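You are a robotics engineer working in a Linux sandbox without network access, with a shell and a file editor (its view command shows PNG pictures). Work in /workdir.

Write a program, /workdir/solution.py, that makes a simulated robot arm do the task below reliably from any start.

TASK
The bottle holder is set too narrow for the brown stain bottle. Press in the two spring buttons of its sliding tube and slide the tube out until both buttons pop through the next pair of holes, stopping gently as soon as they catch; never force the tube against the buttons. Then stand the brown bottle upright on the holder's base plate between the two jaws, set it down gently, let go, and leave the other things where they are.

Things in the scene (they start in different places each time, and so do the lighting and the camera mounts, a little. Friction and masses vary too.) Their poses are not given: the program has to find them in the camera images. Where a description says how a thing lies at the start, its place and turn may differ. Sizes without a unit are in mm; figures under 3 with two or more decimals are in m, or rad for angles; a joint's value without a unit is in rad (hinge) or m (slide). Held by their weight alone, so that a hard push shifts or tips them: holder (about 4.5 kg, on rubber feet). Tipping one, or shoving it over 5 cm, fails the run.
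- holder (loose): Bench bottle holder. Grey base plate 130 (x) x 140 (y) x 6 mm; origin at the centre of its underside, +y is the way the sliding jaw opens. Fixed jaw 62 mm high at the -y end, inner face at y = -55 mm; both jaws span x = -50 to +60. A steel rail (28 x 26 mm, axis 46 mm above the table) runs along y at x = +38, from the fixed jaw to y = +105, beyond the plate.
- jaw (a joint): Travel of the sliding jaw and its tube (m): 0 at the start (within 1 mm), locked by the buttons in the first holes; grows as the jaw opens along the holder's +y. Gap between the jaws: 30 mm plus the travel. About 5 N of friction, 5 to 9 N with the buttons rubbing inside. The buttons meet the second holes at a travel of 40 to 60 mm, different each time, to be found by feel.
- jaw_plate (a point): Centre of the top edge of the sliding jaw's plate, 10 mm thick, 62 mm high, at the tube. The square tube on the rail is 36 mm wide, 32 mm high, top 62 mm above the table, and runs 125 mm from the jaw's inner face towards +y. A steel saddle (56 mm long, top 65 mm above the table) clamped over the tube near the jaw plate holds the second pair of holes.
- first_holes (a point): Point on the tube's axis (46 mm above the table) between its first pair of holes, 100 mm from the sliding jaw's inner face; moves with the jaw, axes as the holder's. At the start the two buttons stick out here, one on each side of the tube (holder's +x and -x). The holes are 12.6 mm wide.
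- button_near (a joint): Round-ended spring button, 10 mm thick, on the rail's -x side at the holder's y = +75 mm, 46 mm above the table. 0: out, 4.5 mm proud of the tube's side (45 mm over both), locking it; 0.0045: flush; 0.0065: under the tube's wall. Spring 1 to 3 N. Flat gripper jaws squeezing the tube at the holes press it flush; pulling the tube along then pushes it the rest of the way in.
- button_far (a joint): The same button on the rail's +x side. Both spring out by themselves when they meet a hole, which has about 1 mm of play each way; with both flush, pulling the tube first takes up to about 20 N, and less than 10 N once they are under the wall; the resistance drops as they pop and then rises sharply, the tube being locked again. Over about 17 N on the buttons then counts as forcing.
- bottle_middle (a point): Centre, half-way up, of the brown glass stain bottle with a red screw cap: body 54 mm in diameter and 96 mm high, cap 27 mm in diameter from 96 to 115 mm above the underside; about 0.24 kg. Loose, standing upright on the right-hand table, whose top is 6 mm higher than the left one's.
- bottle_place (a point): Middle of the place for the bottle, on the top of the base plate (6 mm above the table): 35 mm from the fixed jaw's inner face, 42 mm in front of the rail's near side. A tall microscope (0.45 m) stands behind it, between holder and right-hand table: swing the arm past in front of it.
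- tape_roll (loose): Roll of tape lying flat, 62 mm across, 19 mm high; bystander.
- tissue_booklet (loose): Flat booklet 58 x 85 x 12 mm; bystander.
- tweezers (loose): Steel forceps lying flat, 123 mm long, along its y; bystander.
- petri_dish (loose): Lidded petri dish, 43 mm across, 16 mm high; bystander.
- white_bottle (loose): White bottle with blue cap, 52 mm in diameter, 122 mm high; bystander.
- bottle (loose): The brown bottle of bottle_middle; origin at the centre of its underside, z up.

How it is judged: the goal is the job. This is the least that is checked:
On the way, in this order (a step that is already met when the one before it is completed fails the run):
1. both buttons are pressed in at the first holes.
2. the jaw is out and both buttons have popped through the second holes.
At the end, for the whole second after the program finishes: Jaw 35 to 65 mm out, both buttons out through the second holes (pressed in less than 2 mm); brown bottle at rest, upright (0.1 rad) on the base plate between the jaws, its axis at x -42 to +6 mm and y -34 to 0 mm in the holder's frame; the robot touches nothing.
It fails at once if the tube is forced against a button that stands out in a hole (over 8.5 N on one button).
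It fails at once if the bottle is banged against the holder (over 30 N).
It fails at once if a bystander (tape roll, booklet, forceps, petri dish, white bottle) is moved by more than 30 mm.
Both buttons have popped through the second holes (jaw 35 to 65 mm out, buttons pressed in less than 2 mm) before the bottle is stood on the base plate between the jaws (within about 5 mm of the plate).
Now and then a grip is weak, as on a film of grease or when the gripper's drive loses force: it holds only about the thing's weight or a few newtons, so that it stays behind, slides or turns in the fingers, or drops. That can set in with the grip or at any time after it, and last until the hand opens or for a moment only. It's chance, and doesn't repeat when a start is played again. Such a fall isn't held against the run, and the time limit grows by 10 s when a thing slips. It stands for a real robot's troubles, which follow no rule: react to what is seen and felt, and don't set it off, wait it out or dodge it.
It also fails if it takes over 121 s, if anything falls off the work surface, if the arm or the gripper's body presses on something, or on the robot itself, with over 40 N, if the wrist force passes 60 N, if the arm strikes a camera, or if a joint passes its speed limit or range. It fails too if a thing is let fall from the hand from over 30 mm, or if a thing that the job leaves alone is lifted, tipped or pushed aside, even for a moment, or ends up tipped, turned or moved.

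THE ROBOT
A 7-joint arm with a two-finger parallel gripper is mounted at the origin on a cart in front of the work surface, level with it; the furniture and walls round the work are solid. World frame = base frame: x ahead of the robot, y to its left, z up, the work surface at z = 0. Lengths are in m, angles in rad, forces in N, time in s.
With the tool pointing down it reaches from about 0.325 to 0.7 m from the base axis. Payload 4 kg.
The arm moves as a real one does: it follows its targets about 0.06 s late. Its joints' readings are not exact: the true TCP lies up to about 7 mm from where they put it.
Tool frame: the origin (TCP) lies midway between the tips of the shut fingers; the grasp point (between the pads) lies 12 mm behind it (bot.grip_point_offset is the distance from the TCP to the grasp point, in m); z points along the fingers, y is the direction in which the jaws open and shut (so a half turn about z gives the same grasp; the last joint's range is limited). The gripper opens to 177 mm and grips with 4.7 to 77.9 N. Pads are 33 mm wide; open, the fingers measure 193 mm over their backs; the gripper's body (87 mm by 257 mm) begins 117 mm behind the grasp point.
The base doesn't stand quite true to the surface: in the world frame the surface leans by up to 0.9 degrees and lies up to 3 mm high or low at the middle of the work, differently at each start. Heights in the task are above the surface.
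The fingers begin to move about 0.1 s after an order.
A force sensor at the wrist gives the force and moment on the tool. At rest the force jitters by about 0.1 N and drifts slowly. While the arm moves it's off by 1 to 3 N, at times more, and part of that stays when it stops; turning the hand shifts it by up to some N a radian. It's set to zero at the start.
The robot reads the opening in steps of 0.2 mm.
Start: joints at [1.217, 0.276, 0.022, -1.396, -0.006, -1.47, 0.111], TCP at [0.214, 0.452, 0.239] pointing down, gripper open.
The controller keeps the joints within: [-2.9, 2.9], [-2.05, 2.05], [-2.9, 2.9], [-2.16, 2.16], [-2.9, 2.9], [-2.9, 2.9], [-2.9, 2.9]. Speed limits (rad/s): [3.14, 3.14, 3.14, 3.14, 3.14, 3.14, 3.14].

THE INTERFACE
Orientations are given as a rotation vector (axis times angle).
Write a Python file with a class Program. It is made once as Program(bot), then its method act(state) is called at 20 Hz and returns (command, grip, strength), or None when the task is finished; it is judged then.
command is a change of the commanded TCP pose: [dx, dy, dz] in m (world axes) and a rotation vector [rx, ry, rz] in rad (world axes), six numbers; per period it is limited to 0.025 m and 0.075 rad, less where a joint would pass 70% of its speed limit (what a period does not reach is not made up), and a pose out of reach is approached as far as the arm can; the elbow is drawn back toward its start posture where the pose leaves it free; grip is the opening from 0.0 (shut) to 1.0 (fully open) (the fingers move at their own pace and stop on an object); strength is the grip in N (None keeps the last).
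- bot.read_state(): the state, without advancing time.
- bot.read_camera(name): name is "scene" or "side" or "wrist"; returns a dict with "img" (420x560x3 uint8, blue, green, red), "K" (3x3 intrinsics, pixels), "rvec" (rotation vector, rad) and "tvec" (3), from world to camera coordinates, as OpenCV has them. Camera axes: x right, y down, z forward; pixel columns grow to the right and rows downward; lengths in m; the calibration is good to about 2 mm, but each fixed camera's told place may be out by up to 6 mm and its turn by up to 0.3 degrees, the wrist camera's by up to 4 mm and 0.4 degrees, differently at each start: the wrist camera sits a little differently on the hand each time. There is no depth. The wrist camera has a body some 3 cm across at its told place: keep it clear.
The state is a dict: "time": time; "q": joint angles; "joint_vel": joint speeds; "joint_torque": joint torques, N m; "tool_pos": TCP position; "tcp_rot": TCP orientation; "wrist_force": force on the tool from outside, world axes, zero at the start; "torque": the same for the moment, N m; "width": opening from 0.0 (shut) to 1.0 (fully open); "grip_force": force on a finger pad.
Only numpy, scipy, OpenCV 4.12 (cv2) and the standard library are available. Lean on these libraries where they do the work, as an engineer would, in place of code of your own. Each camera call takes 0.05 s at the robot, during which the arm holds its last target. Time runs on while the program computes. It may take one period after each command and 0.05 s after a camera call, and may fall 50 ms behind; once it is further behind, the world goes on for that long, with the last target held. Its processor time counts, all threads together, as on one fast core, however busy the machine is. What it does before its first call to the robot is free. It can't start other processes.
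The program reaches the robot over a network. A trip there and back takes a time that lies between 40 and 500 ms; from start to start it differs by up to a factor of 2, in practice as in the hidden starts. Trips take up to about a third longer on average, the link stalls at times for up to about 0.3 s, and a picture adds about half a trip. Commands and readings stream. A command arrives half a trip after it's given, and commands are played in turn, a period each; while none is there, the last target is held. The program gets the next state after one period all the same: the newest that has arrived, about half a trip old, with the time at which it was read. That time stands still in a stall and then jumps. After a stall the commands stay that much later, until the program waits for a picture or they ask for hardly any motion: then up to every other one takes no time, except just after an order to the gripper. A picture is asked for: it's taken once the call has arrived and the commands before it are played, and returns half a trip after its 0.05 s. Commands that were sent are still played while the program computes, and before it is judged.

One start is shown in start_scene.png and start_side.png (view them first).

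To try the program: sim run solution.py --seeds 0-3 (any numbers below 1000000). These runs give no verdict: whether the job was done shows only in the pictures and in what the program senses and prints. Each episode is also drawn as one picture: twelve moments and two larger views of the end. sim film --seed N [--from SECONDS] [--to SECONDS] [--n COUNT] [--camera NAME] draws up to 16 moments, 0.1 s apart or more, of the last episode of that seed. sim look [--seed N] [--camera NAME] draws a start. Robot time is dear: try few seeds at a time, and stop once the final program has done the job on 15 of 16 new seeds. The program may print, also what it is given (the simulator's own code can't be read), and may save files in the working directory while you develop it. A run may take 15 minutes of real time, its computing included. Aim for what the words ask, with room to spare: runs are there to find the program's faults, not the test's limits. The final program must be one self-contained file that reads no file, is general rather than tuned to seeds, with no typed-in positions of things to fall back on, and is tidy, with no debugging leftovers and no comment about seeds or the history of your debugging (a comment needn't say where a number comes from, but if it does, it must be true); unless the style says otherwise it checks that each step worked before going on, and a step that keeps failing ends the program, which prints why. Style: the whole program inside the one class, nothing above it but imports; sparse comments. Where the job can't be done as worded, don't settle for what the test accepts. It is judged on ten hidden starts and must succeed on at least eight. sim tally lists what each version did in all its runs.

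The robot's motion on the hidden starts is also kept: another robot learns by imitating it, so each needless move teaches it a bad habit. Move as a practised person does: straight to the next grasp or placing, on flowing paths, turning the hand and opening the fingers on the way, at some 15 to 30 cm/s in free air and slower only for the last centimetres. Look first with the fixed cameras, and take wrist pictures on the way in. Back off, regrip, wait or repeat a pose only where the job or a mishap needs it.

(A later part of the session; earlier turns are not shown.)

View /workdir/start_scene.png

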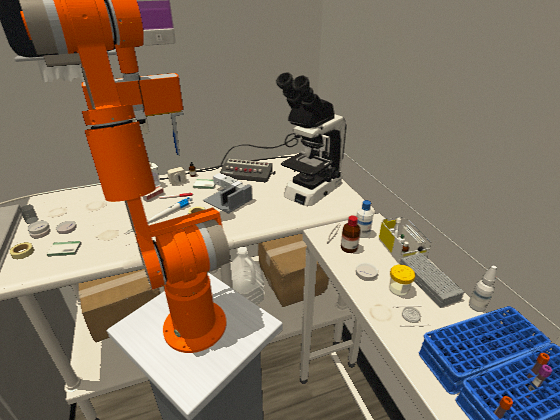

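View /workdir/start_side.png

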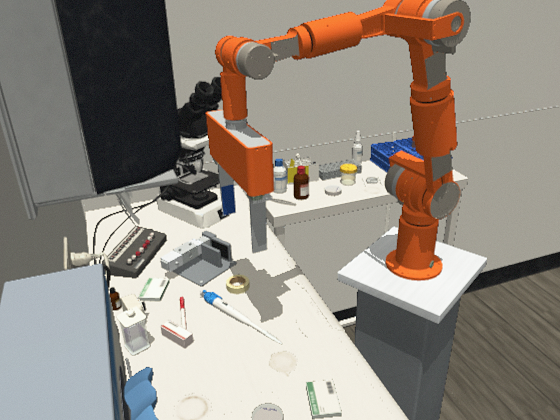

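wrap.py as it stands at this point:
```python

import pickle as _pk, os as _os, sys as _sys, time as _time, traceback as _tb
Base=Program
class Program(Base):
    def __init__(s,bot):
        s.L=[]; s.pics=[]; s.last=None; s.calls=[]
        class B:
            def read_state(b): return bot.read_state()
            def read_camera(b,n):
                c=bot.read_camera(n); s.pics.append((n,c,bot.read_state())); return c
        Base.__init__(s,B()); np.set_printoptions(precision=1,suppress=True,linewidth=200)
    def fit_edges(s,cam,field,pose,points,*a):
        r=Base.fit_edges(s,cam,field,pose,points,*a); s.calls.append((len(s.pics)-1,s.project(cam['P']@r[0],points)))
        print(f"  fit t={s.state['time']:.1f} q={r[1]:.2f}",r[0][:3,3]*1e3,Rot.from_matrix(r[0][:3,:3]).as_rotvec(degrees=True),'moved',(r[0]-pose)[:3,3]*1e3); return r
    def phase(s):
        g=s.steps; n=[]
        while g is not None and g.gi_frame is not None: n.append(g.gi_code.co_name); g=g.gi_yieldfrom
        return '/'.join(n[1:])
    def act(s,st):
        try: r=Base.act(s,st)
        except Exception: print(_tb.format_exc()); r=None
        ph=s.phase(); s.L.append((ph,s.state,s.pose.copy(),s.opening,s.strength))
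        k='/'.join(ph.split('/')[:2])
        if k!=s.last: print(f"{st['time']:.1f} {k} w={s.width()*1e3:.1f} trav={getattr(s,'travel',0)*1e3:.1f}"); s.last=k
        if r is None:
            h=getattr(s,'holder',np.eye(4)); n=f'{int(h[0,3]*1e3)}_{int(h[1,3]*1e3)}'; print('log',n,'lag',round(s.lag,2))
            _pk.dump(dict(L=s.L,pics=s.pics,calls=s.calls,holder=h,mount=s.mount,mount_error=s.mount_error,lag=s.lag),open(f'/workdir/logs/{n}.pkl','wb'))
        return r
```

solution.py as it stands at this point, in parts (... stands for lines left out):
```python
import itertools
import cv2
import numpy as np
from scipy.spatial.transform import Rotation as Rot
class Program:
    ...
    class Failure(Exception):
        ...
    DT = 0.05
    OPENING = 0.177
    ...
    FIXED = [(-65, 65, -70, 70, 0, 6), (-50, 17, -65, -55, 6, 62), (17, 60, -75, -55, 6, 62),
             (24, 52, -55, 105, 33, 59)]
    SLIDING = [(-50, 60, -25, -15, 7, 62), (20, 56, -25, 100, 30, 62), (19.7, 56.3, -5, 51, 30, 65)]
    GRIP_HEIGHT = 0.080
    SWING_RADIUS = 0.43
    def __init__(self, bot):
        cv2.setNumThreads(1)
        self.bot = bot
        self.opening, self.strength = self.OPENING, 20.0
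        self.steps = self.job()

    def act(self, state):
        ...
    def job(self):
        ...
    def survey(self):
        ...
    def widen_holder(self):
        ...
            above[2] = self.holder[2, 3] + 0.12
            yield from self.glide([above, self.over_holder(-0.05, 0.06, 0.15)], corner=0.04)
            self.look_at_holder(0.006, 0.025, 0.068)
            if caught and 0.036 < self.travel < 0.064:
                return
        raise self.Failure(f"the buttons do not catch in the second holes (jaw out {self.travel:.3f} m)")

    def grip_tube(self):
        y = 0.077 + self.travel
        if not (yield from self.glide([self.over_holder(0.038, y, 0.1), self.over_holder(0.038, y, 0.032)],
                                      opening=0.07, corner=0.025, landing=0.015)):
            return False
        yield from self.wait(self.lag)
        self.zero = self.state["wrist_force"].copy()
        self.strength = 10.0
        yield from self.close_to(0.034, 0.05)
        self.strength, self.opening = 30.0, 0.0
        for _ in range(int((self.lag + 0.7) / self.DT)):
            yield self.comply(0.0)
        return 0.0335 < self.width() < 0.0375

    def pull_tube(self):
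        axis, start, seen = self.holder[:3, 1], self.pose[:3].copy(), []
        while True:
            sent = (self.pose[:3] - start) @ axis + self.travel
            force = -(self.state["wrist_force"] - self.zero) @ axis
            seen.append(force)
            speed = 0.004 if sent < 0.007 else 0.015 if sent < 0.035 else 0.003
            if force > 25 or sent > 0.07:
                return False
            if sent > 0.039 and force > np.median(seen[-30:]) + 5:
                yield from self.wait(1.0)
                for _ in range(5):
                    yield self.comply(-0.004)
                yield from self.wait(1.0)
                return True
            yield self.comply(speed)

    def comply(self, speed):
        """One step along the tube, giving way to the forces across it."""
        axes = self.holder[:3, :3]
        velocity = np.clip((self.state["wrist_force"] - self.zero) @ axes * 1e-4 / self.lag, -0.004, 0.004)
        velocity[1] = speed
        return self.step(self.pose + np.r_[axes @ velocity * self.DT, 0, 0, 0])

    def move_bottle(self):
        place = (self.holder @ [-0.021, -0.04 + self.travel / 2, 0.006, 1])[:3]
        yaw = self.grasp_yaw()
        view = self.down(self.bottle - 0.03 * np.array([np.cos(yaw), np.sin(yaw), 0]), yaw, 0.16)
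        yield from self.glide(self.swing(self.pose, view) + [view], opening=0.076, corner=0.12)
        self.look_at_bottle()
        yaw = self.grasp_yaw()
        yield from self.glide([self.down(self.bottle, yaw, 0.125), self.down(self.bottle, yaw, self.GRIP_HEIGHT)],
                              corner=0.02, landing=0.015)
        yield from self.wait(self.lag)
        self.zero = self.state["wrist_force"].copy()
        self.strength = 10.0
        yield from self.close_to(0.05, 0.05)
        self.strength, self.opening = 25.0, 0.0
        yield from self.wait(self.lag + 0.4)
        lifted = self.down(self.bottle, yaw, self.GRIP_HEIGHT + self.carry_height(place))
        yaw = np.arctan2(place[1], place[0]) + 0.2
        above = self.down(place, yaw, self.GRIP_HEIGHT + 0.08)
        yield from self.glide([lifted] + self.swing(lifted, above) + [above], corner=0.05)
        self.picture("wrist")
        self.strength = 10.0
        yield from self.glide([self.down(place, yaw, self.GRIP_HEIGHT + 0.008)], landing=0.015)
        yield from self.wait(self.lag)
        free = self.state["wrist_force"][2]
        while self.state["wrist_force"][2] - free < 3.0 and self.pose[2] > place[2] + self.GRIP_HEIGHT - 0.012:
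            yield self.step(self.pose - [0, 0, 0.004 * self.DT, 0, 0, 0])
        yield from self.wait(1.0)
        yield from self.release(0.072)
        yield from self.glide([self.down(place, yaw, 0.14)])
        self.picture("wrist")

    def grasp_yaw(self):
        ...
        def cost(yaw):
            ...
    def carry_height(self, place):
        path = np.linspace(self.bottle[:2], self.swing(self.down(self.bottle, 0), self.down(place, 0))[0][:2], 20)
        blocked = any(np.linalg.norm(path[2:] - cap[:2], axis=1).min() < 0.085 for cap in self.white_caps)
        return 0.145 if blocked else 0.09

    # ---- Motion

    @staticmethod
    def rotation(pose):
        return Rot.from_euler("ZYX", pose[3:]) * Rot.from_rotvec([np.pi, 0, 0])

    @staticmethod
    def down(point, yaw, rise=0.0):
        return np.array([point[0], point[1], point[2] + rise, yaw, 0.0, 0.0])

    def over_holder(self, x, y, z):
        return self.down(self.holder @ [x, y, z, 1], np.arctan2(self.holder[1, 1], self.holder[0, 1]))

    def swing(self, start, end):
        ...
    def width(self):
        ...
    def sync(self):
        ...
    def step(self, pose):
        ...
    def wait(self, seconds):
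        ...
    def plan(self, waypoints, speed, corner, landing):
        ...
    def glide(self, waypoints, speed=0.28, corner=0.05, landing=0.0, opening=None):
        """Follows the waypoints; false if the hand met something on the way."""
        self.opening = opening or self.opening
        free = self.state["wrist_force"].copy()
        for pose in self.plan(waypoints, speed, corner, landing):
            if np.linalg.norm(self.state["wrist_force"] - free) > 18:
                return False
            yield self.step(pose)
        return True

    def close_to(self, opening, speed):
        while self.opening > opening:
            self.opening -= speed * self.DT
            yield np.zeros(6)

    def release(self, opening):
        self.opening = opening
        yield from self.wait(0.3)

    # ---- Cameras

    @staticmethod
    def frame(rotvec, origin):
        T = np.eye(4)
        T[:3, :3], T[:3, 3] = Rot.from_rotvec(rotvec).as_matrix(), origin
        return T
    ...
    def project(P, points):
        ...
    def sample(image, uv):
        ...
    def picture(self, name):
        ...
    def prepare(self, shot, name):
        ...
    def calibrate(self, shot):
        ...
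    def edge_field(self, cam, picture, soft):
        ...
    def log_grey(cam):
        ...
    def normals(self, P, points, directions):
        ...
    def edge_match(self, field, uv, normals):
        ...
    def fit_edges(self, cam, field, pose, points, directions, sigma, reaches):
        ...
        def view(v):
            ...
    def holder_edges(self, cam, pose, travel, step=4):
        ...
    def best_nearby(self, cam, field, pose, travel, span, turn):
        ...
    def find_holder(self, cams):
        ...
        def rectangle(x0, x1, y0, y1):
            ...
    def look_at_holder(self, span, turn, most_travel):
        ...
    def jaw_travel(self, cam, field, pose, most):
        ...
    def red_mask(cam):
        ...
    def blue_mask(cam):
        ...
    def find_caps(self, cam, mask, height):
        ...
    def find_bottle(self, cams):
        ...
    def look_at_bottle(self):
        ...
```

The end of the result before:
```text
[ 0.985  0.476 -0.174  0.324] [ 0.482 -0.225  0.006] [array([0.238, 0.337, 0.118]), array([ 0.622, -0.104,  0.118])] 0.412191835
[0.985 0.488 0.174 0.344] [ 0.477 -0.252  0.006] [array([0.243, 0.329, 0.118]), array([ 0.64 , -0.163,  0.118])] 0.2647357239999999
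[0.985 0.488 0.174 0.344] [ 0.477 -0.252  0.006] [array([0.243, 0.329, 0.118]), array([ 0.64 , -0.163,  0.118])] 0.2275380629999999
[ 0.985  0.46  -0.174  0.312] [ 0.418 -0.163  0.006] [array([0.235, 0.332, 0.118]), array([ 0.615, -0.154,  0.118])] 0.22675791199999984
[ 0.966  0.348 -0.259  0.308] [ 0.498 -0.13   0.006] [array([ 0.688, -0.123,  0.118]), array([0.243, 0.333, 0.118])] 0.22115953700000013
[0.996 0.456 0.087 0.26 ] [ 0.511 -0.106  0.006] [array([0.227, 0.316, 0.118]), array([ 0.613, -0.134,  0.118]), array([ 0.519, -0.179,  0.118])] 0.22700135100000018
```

```bash
cd /workdir; python3 - <<'E'
s=open('solution.py').read()
s=s.replace('''    @staticmethod
    def down(point, yaw, rise=0.0):
        return np.array([point[0], point[1], point[2] + rise, yaw, 0.0, 0.0])''','''    def down(self, point, yaw, rise=0.0):
        return np.array([point[0], point[1], point[2] + rise, yaw, -self.lean, 0.0])''')
s=s.replace('''        self.steps = self.job()''','''        self.lean = 0.0
        self.steps = self.job()''')
s=s.replace('''        yaw = self.grasp_yaw()
        view''','''        near, far = sorted([np.hypot(*place[:2]), np.hypot(*self.bottle[:2])])
        self.lean = np.clip(min(far - 0.48, (near - 0.36) * 2), 0, 0.13)
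        yaw = self.grasp_yaw()
        view''')
open('solution.py','w').write(s)
E
cat > go.sh <<'E'
cat ${2:-solution.py} wrap.py $3 > dev.py; sim run dev.py --seeds $1
E
sh go.sh 1,4
```

```text
seed 1: ran (55.68 s, 0.71 s of it while the program computed)
  peaks (forces smoothed over 0.04 s; joint_speed as a share of its limit): {'wrist_N': 16.46, 'joint_speed': 0.3}
  printed:
      fit t=1.0 q=0.49 [-0.1 -2.   0.2] [ 0. -0. -0.] moved [-0.1 -2.   0.2]
    0.0 widen_holder/glide w=177.0 trav=0.0
      fit t=3.3 q=0.56 [490.2 351.3  -2.1] [ 0.   0.1 13.8] moved [-0.4 -1.3 -2.1]
    2.9 widen_holder/grip_tube w=110.0 trav=0.0
    6.5 widen_holder/pull_tube w=35.8 trav=0.0
    21.6 widen_holder/release w=35.6 trav=0.0
    21.9 widen_holder/glide w=35.6 trav=0.0
      fit t=23.6 q=0.49 [489.5 354.   -3.5] [ 0.2  0.1 14.3] moved [-0.2  0.8 -1.3]
    23.2 widen_holder/grip_tube w=75.1 trav=56.5
    27.1 widen_holder/pull_tube w=35.6 trav=56.5
    31.6 widen_holder/release w=35.8 trav=56.5
    31.9 widen_holder/glide w=35.8 trav=56.5
      fit t=33.5 q=0.48 [489.1 355.6  -2.3] [ 0.2  0.2 14.5] moved [-0.4  1.6  1.1]
    33.1 widen_holder/grip_tube w=75.1 trav=55.0
    37.0 widen_holder/pull_tube w=35.6 trav=55.0
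    42.0 widen_holder/release w=35.6 trav=55.0
    42.3 widen_holder/glide w=35.6 trav=55.0
      fit t=43.9 q=0.52 [488.8 356.7  -1.2] [ 0.3  0.3 14.6] moved [-0.3  1.2  1.1]
    43.5 widen_holder/grip_tube w=75.1 trav=54.0
    47.4 widen_holder/pull_tube w=35.6 trav=54.0
    52.8 widen_holder/release w=35.6 trav=54.0
    53.1 widen_holder/glide w=35.6 trav=54.0
      fit t=53.5 q=0.19 [488.6 357.1  -1.9] [ 0.3  0.3 14.4] moved [-0.3  0.4 -0.6]
      fit t=53.9 q=0.21 [488.8 356.8  -1.7] [ 0.3  0.3 14.5] moved [-0.1  0.1 -0.5]
    Giving up: the wrist camera does not find the holder where it was
    53.2  w=75.1 trav=54.0
    log 488_356 lag 0.33
seed 4: ran (24.93 s, 0.46 s of it while the program computed)
  peaks (forces smoothed over 0.04 s; joint_speed as a share of its limit): {'wrist_N': 20.37, 'joint_speed': 0.23}
  printed:
      fit t=1.2 q=0.62 [2.3 0.8 3.3] [ 0. -0. -0.] moved [2.3 0.8 3.3]
    0.0 widen_holder/glide w=177.0 trav=0.0
      fit t=3.5 q=0.58 [476.9 323.7   0.2] [  0.    0.1 -11.1] moved [-1.1  0.   0.2]
    3.0 widen_holder/grip_tube w=110.0 trav=0.0
    6.7 widen_holder/pull_tube w=35.6 trav=0.0
    21.9 widen_holder/release w=35.6 trav=0.0
    22.1 widen_holder/glide w=35.6 trav=0.0
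      fit t=22.8 q=0.15 [480.4 322.8  -0.9] [-0.   0.  -9.2] moved [-2.4  0.2 -1.1]
      fit t=23.2 q=0.25 [477.2 323.8  -2.3] [  0.1   0.  -10.6] moved [-1.7  0.5 -2.6]
    Giving up: the wrist camera does not find the holder where it was
    22.3  w=75.1 trav=0.0
    log 476_323 lag 0.39
seed 1 drawn, picture: /workdir/pics/film_8_1.png
seed 4 drawn, picture: /workdir/pics/film_8_4.png
2 run
```

```bash
cd /workdir; cat > pl.py <<'E'
import pickle,sys,numpy as np,cv2
def plot(series,t,title,W=1700,H=260):
    im=np.full((H,W,3),255,np.uint8); lo=min(np.min(s) for s in series); hi=max(np.max(s) for s in series)+1e-6
    X=50+(t-t[0])/(t[-1]-t[0])*(W-60); Y=lambda v:H-20-(v-lo)/(hi-lo)*(H-40)
    st=10**np.floor(np.log10((hi-lo)/2)); st*=2 if (hi-lo)/st>12 else 1
    for v in np.arange(np.ceil(lo/st)*st,hi,st): cv2.line(im,(50,int(Y(v))),(W,int(Y(v))),(220,)*3); cv2.putText(im,f'{v:.1f}',(0,int(Y(v))),0,.4,(0,0,0))
    for k in range(int(t[0])+1,int(t[-1])+1): x=int(np.interp(k,t,X)); cv2.line(im,(x,0),(x,H-15),(230,)*3); cv2.putText(im,str(k),(x,H-4),0,.4,(0,0,0))
    for s,c in zip(series,[(0,0,220),(0,150,0),(220,0,0),(0,0,0)]): cv2.polylines(im,[np.c_[X,Y(s)].astype(np.int32)],False,c,1,cv2.LINE_AA)
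    cv2.putText(im,title,(60,14),0,.5,(0,0,0)); return im
out=[]
for a in sys.argv[1:]:
    n,t0,t1=a.split(':'); d=pickle.load(open(f'logs/{n}.pkl','rb')); L=[l for l in d['L'] if float(t0)<=l[1]['time']<=float(t1)]
    g=lambda k:np.array([l[1][k] for l in L]); t=g('time'); Rh=d['holder'][:3,:3]
    P=(g('tool_pos')-d['holder'][:3,3])@Rh*1e3; C=(np.array([l[2][:3] for l in L])-d['holder'][:3,3])@Rh*1e3
    out+=[plot(list((g('wrist_force')@Rh).T),t,n+' force xyz'),plot(list(np.clip(C-P,-10,10).T),t,'cmd-pos',H=170),plot([np.clip(g('width')*177,0,80),g('grip_force'),np.clip(P[:,1]-77,-10,80),np.clip(P[:,2],0,100)],t,'width,gripF,y,z',H=200)]
cv2.imwrite('m.png',np.vstack(out))
E
python3 pl.py 476_323:4.5:23 488_356:4.5:23 488_356:25:33
```

View /workdir/m.png

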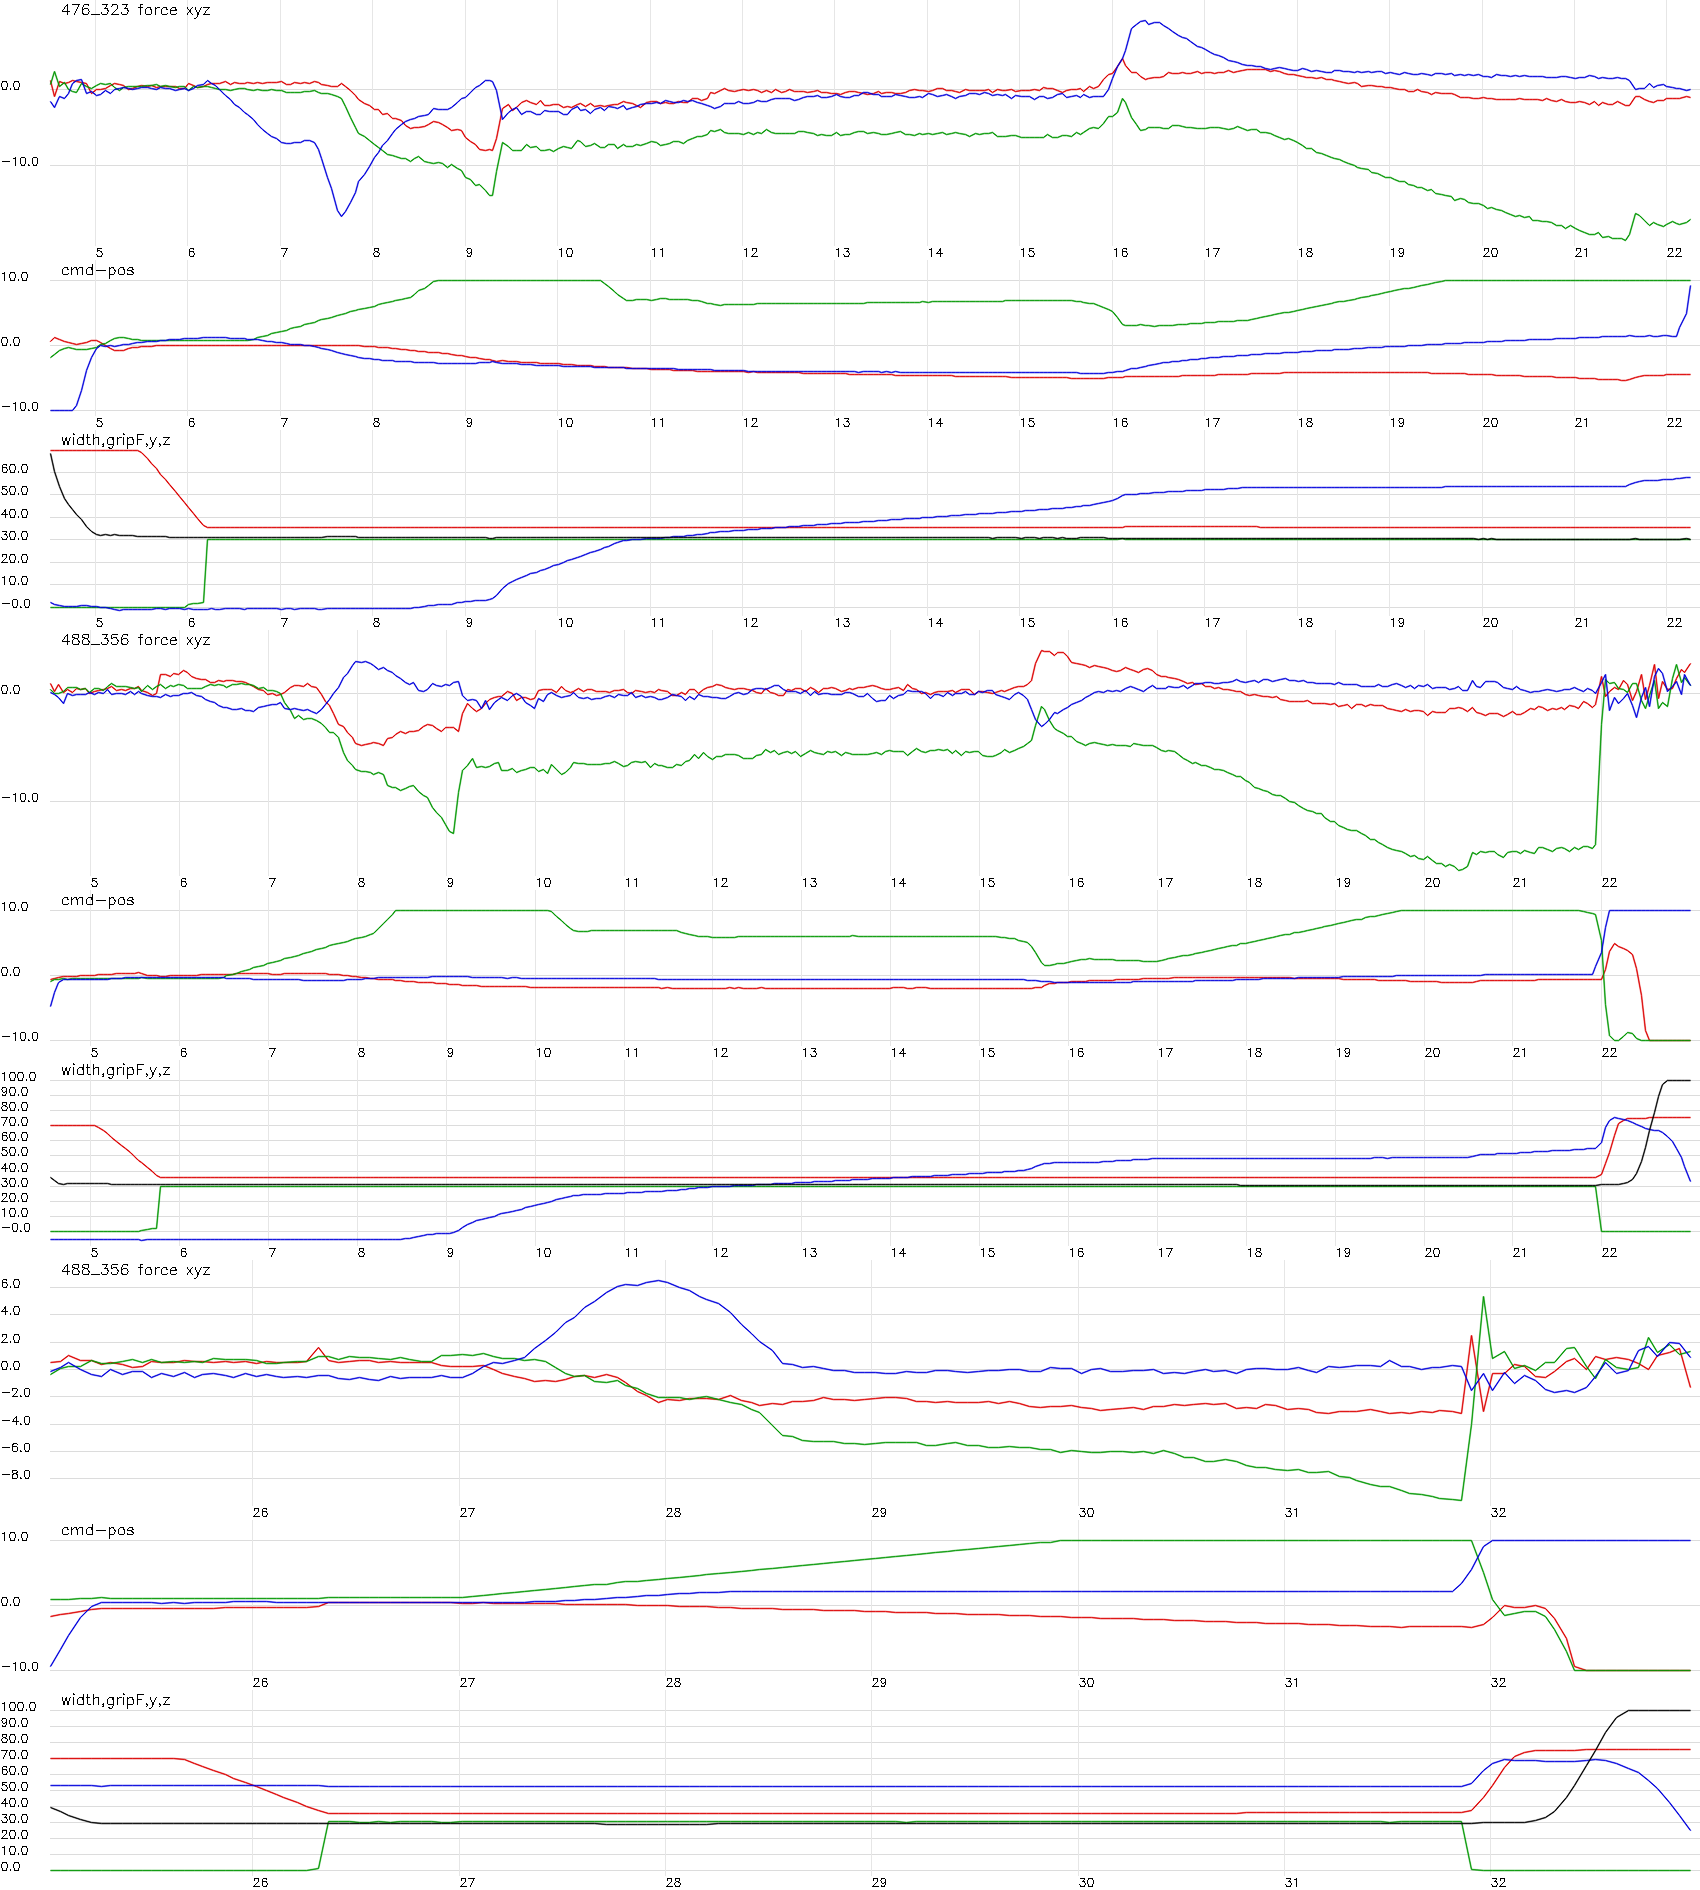

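```bash
cd /workdir; python3 - <<'E'
s=open('solution.py').read()
a=s.index('    def grip_tube'); b=s.index('    def move_bottle')
s=s[:a]+'''    def grip_tube(self):
        """Squeezes the tube at the first holes; true if the opening shows both buttons flush."""
        y = 0.077 + self.travel
        if not (yield from self.glide([self.over_holder(0.038, y, 0.1), self.over_holder(0.038, y, 0.032)],
                                      opening=0.066, corner=0.025, landing=0.012)):
            return False
        return (yield from self.squeeze(0.036, 30.0))

    def pull_tube(self):
        """Draws the tube out; true if it stopped against a rising force."""
        axis = self.holder[:3, 1]
        sent_from, read_from = self.pose[:3] @ axis - self.travel, self.state["tool_pos"] @ axis - self.travel
        creep = np.clip(0.0022 / self.lag, 0.003, 0.006)
        times, places, forces, drags = [], [], [], []
        while True:
            now, sent = self.state["time"], self.pose[:3] @ axis - sent_from
            out, force = self.state["tool_pos"] @ axis - read_from, (self.zero - self.state["wrist_force"]) @ axis
            stale = len(times) > 1 and now == times[-2]
            times, places, forces = times + [now], places + [out], forces + [force]
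            stuck = out - np.interp(now - 0.3, times, places) < 0.0005
            if out > max(0.012, self.travel + 0.003) and not stuck:
                drags.append(force)
            catch = np.clip(np.percentile(drags, 70) + 2, 8, 11.5) if len(drags) > 10 else 11.5
            if out < 0.008:
                if force > 22:
                    return False
            elif force > 15 or (stuck and min(forces[-2:]) > catch):
                return True
            slipping = out > self.travel + 0.008 and max(forces[np.searchsorted(times, now - 0.8):]) < 3.5
            if slipping or out > 0.07 or sent > 0.1:
                return False
            speed = creep if sent > 0.04 else 0.012 if out < 0.006 else 0.02
            yield self.comply(0.0 if stale else speed)

    def comply(self, speed):
        """One step along the tube, giving way sideways and bearing lightly down on the holder."""
        axes = self.holder[:3, :3]
        load = (self.state["wrist_force"] - self.zero) @ axes - [0, 0, 3]
        velocity = np.clip(load * 1e-4 / max(self.lag, 0.3), -0.004, 0.004)
        velocity[1] = speed
        return self.step(self.pose + np.r_[axes @ velocity * self.DT, 0, 0, 0])

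'''+s[b:]
a=s.index('    def close_to'); b=s.index('    # ---- Cameras')
s=s[:a]+'''    def squeeze(self, size, strength):
        """Closes the fingers gently and takes the unloaded force; true if they hold something of that size."""
        self.strength, free, deadline = strength, [self.state["wrist_force"]], self.state["time"] + self.lag + 1.5
        while self.state["time"] < deadline:
            self.opening = max(self.opening - 0.08 * self.DT, 0.0)
            if self.width() > size + 0.01:
                free.append(self.state["wrist_force"])
            self.zero = np.mean(free[-3:], axis=0)
            if abs(self.width() - size) < 0.0015 and self.state["grip_force"] > 0.6 * strength:
                self.opening = 0.0
                return True
            yield np.zeros(6)
        return False

    def release(self, opening):
        """Takes the load off the arm, so that it does not spring, and opens the fingers."""
        for pose in np.linspace(self.pose, np.r_[self.state["tool_pos"], self.pose[3:]], 6)[1:]:
            yield self.step(pose)
        self.opening = opening
        yield from self.wait(0.2)

'''+s[b:]
s=s.replace('''        free = self.state["wrist_force"].copy()
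        for pose''','''        for pose''').replace('''np.linalg.norm(self.state["wrist_force"] - free) > 18''','''np.linalg.norm(self.state["wrist_force"]) > 25''')
a=s.index('''        yield from self.wait(self.lag)
        self.zero'''); b=s.index('        lifted =')
s=s[:a]+'        yield from self.squeeze(0.054, 25.0)\n'+s[b:]
s=s.replace('''        yield from self.wait(1.0)
        yield from self.release(0.072)''','''        yield from self.release(0.072)''').replace("0.004 * self.DT, 0, 0, 0]","0.008 * self.DT, 0, 0, 0]")
open('solution.py','w').write(s)
E
cat > ov.py <<'E'
import pickle,sys,numpy as np,cv2
rows=[]
for n in sys.argv[1:]:
    d=pickle.load(open(f'logs/{n}.pkl','rb')); row=[]
    for k,(nm,c,st) in enumerate(d['pics']):
        if nm!='wrist' or k<3: continue
        im=cv2.resize(c['img'],None,fx=2,fy=2,interpolation=cv2.INTER_CUBIC)
        for kk,U in d['calls']:
            if kk==k:
                for u in U: cv2.circle(im,tuple(np.round(u*2+.5).astype(int)),0,(0,255,0),-1)
        row.append(im[140:660,380:820] )
    row=(row+[row[0]*0]*5)[:5]; rows.append(np.hstack(row))
cv2.imwrite('m2.png',np.vstack(rows))
E
rm logs/*; sh go.sh 4,24; python3 ov.py $(ls logs | sed s/.pkl//);  python3 pl.py $(ls logs | sed s/.pkl/:4:60/)
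```

View /workdir/m.png

View /workdir/m2.png

```text
seed 4: ran (30.07 s, 0.31 s of it while the program computed)
  peaks (forces smoothed over 0.04 s; joint_speed as a share of its limit): {'wrist_N': 17.95, 'joint_speed': 0.28}
  printed:
      fit t=1.2 q=0.62 [2.3 0.8 3.3] [ 0. -0. -0.] moved [2.3 0.8 3.3]
    0.0 widen_holder/glide w=177.0 trav=0.0
      fit t=3.5 q=0.58 [476.9 323.7   0.2] [  0.    0.1 -11.1] moved [-1.1  0.   0.2]
    3.1 widen_holder/grip_tube w=110.0 trav=0.0
    5.6 widen_holder/pull_tube w=35.6 trav=0.0
    12.7 widen_holder/release w=35.6 trav=0.0
    13.1 widen_holder/glide w=35.6 trav=0.0
      fit t=15.0 q=0.59 [475.7 324.4   2.2] [  0.1   0.1 -11.3] moved [-1.2  0.7  2. ]
    14.3 move_bottle/glide w=75.1 trav=54.5
      fit t=18.5 q=0.80 [ 488.8 -228.1    4.3] [-0. -0.  0.] moved [-1.5 -0.4 -1.7]
    19.5 move_bottle/squeeze w=76.0 trav=54.5
    20.2 move_bottle/glide w=53.4 trav=54.5
    24.5 move_bottle/wait w=53.6 trav=54.5
    24.9 move_bottle w=53.6 trav=54.5
    27.1 move_bottle/release w=53.6 trav=54.5
    27.5 move_bottle/glide w=53.6 trav=54.5
    28.1  w=72.0 trav=54.5
    log 475_324 lag 0.39
seed 24: ran (27.06 s, 0.21 s of it while the program computed)
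  peaks (forces smoothed over 0.04 s; joint_speed as a share of its limit): {'wrist_N': 15.38, 'joint_speed': 0.28}
  printed:
      fit t=1.1 q=0.65 [ 4.7 -2.5  1.7] [ 0. -0. -0.] moved [ 4.7 -2.5  1.7]
    0.0 widen_holder/glide w=177.0 trav=0.0
      fit t=3.5 q=0.59 [513.8 192.8   1. ] [ 0.1 -0.2  1. ] moved [-0.2  0.8  1. ]
    3.1 widen_holder/grip_tube w=110.0 trav=0.0
    5.2 widen_holder/pull_tube w=35.8 trav=0.0
    11.3 widen_holder/release w=35.8 trav=0.0
    11.8 widen_holder/glide w=35.8 trav=0.0
      fit t=13.4 q=0.57 [513.6 194.1   3.3] [ 0.3 -0.2  1.1] moved [-0.2  1.3  2.3]
    13.0 move_bottle/glide w=75.1 trav=51.0
      fit t=16.6 q=0.82 [ 440.5 -239.     2.7] [ 0. -0.  0.] moved [-1.3 -0.2 -3.3]
    17.7 move_bottle/squeeze w=76.0 trav=51.0
    18.3 move_bottle/glide w=53.4 trav=51.0
    22.3 move_bottle/wait w=53.6 trav=51.0
    22.6 move_bottle w=53.6 trav=51.0
    24.2 move_bottle/release w=53.6 trav=51.0
    24.6 move_bottle/glide w=53.6 trav=51.0
    25.2  w=72.0 trav=51.0
    log 513_194 lag 0.34
seed 4 drawn, picture: /workdir/pics/film_10_4.png
seed 24 drawn, picture: /workdir/pics/film_10_24.png
2 run
```

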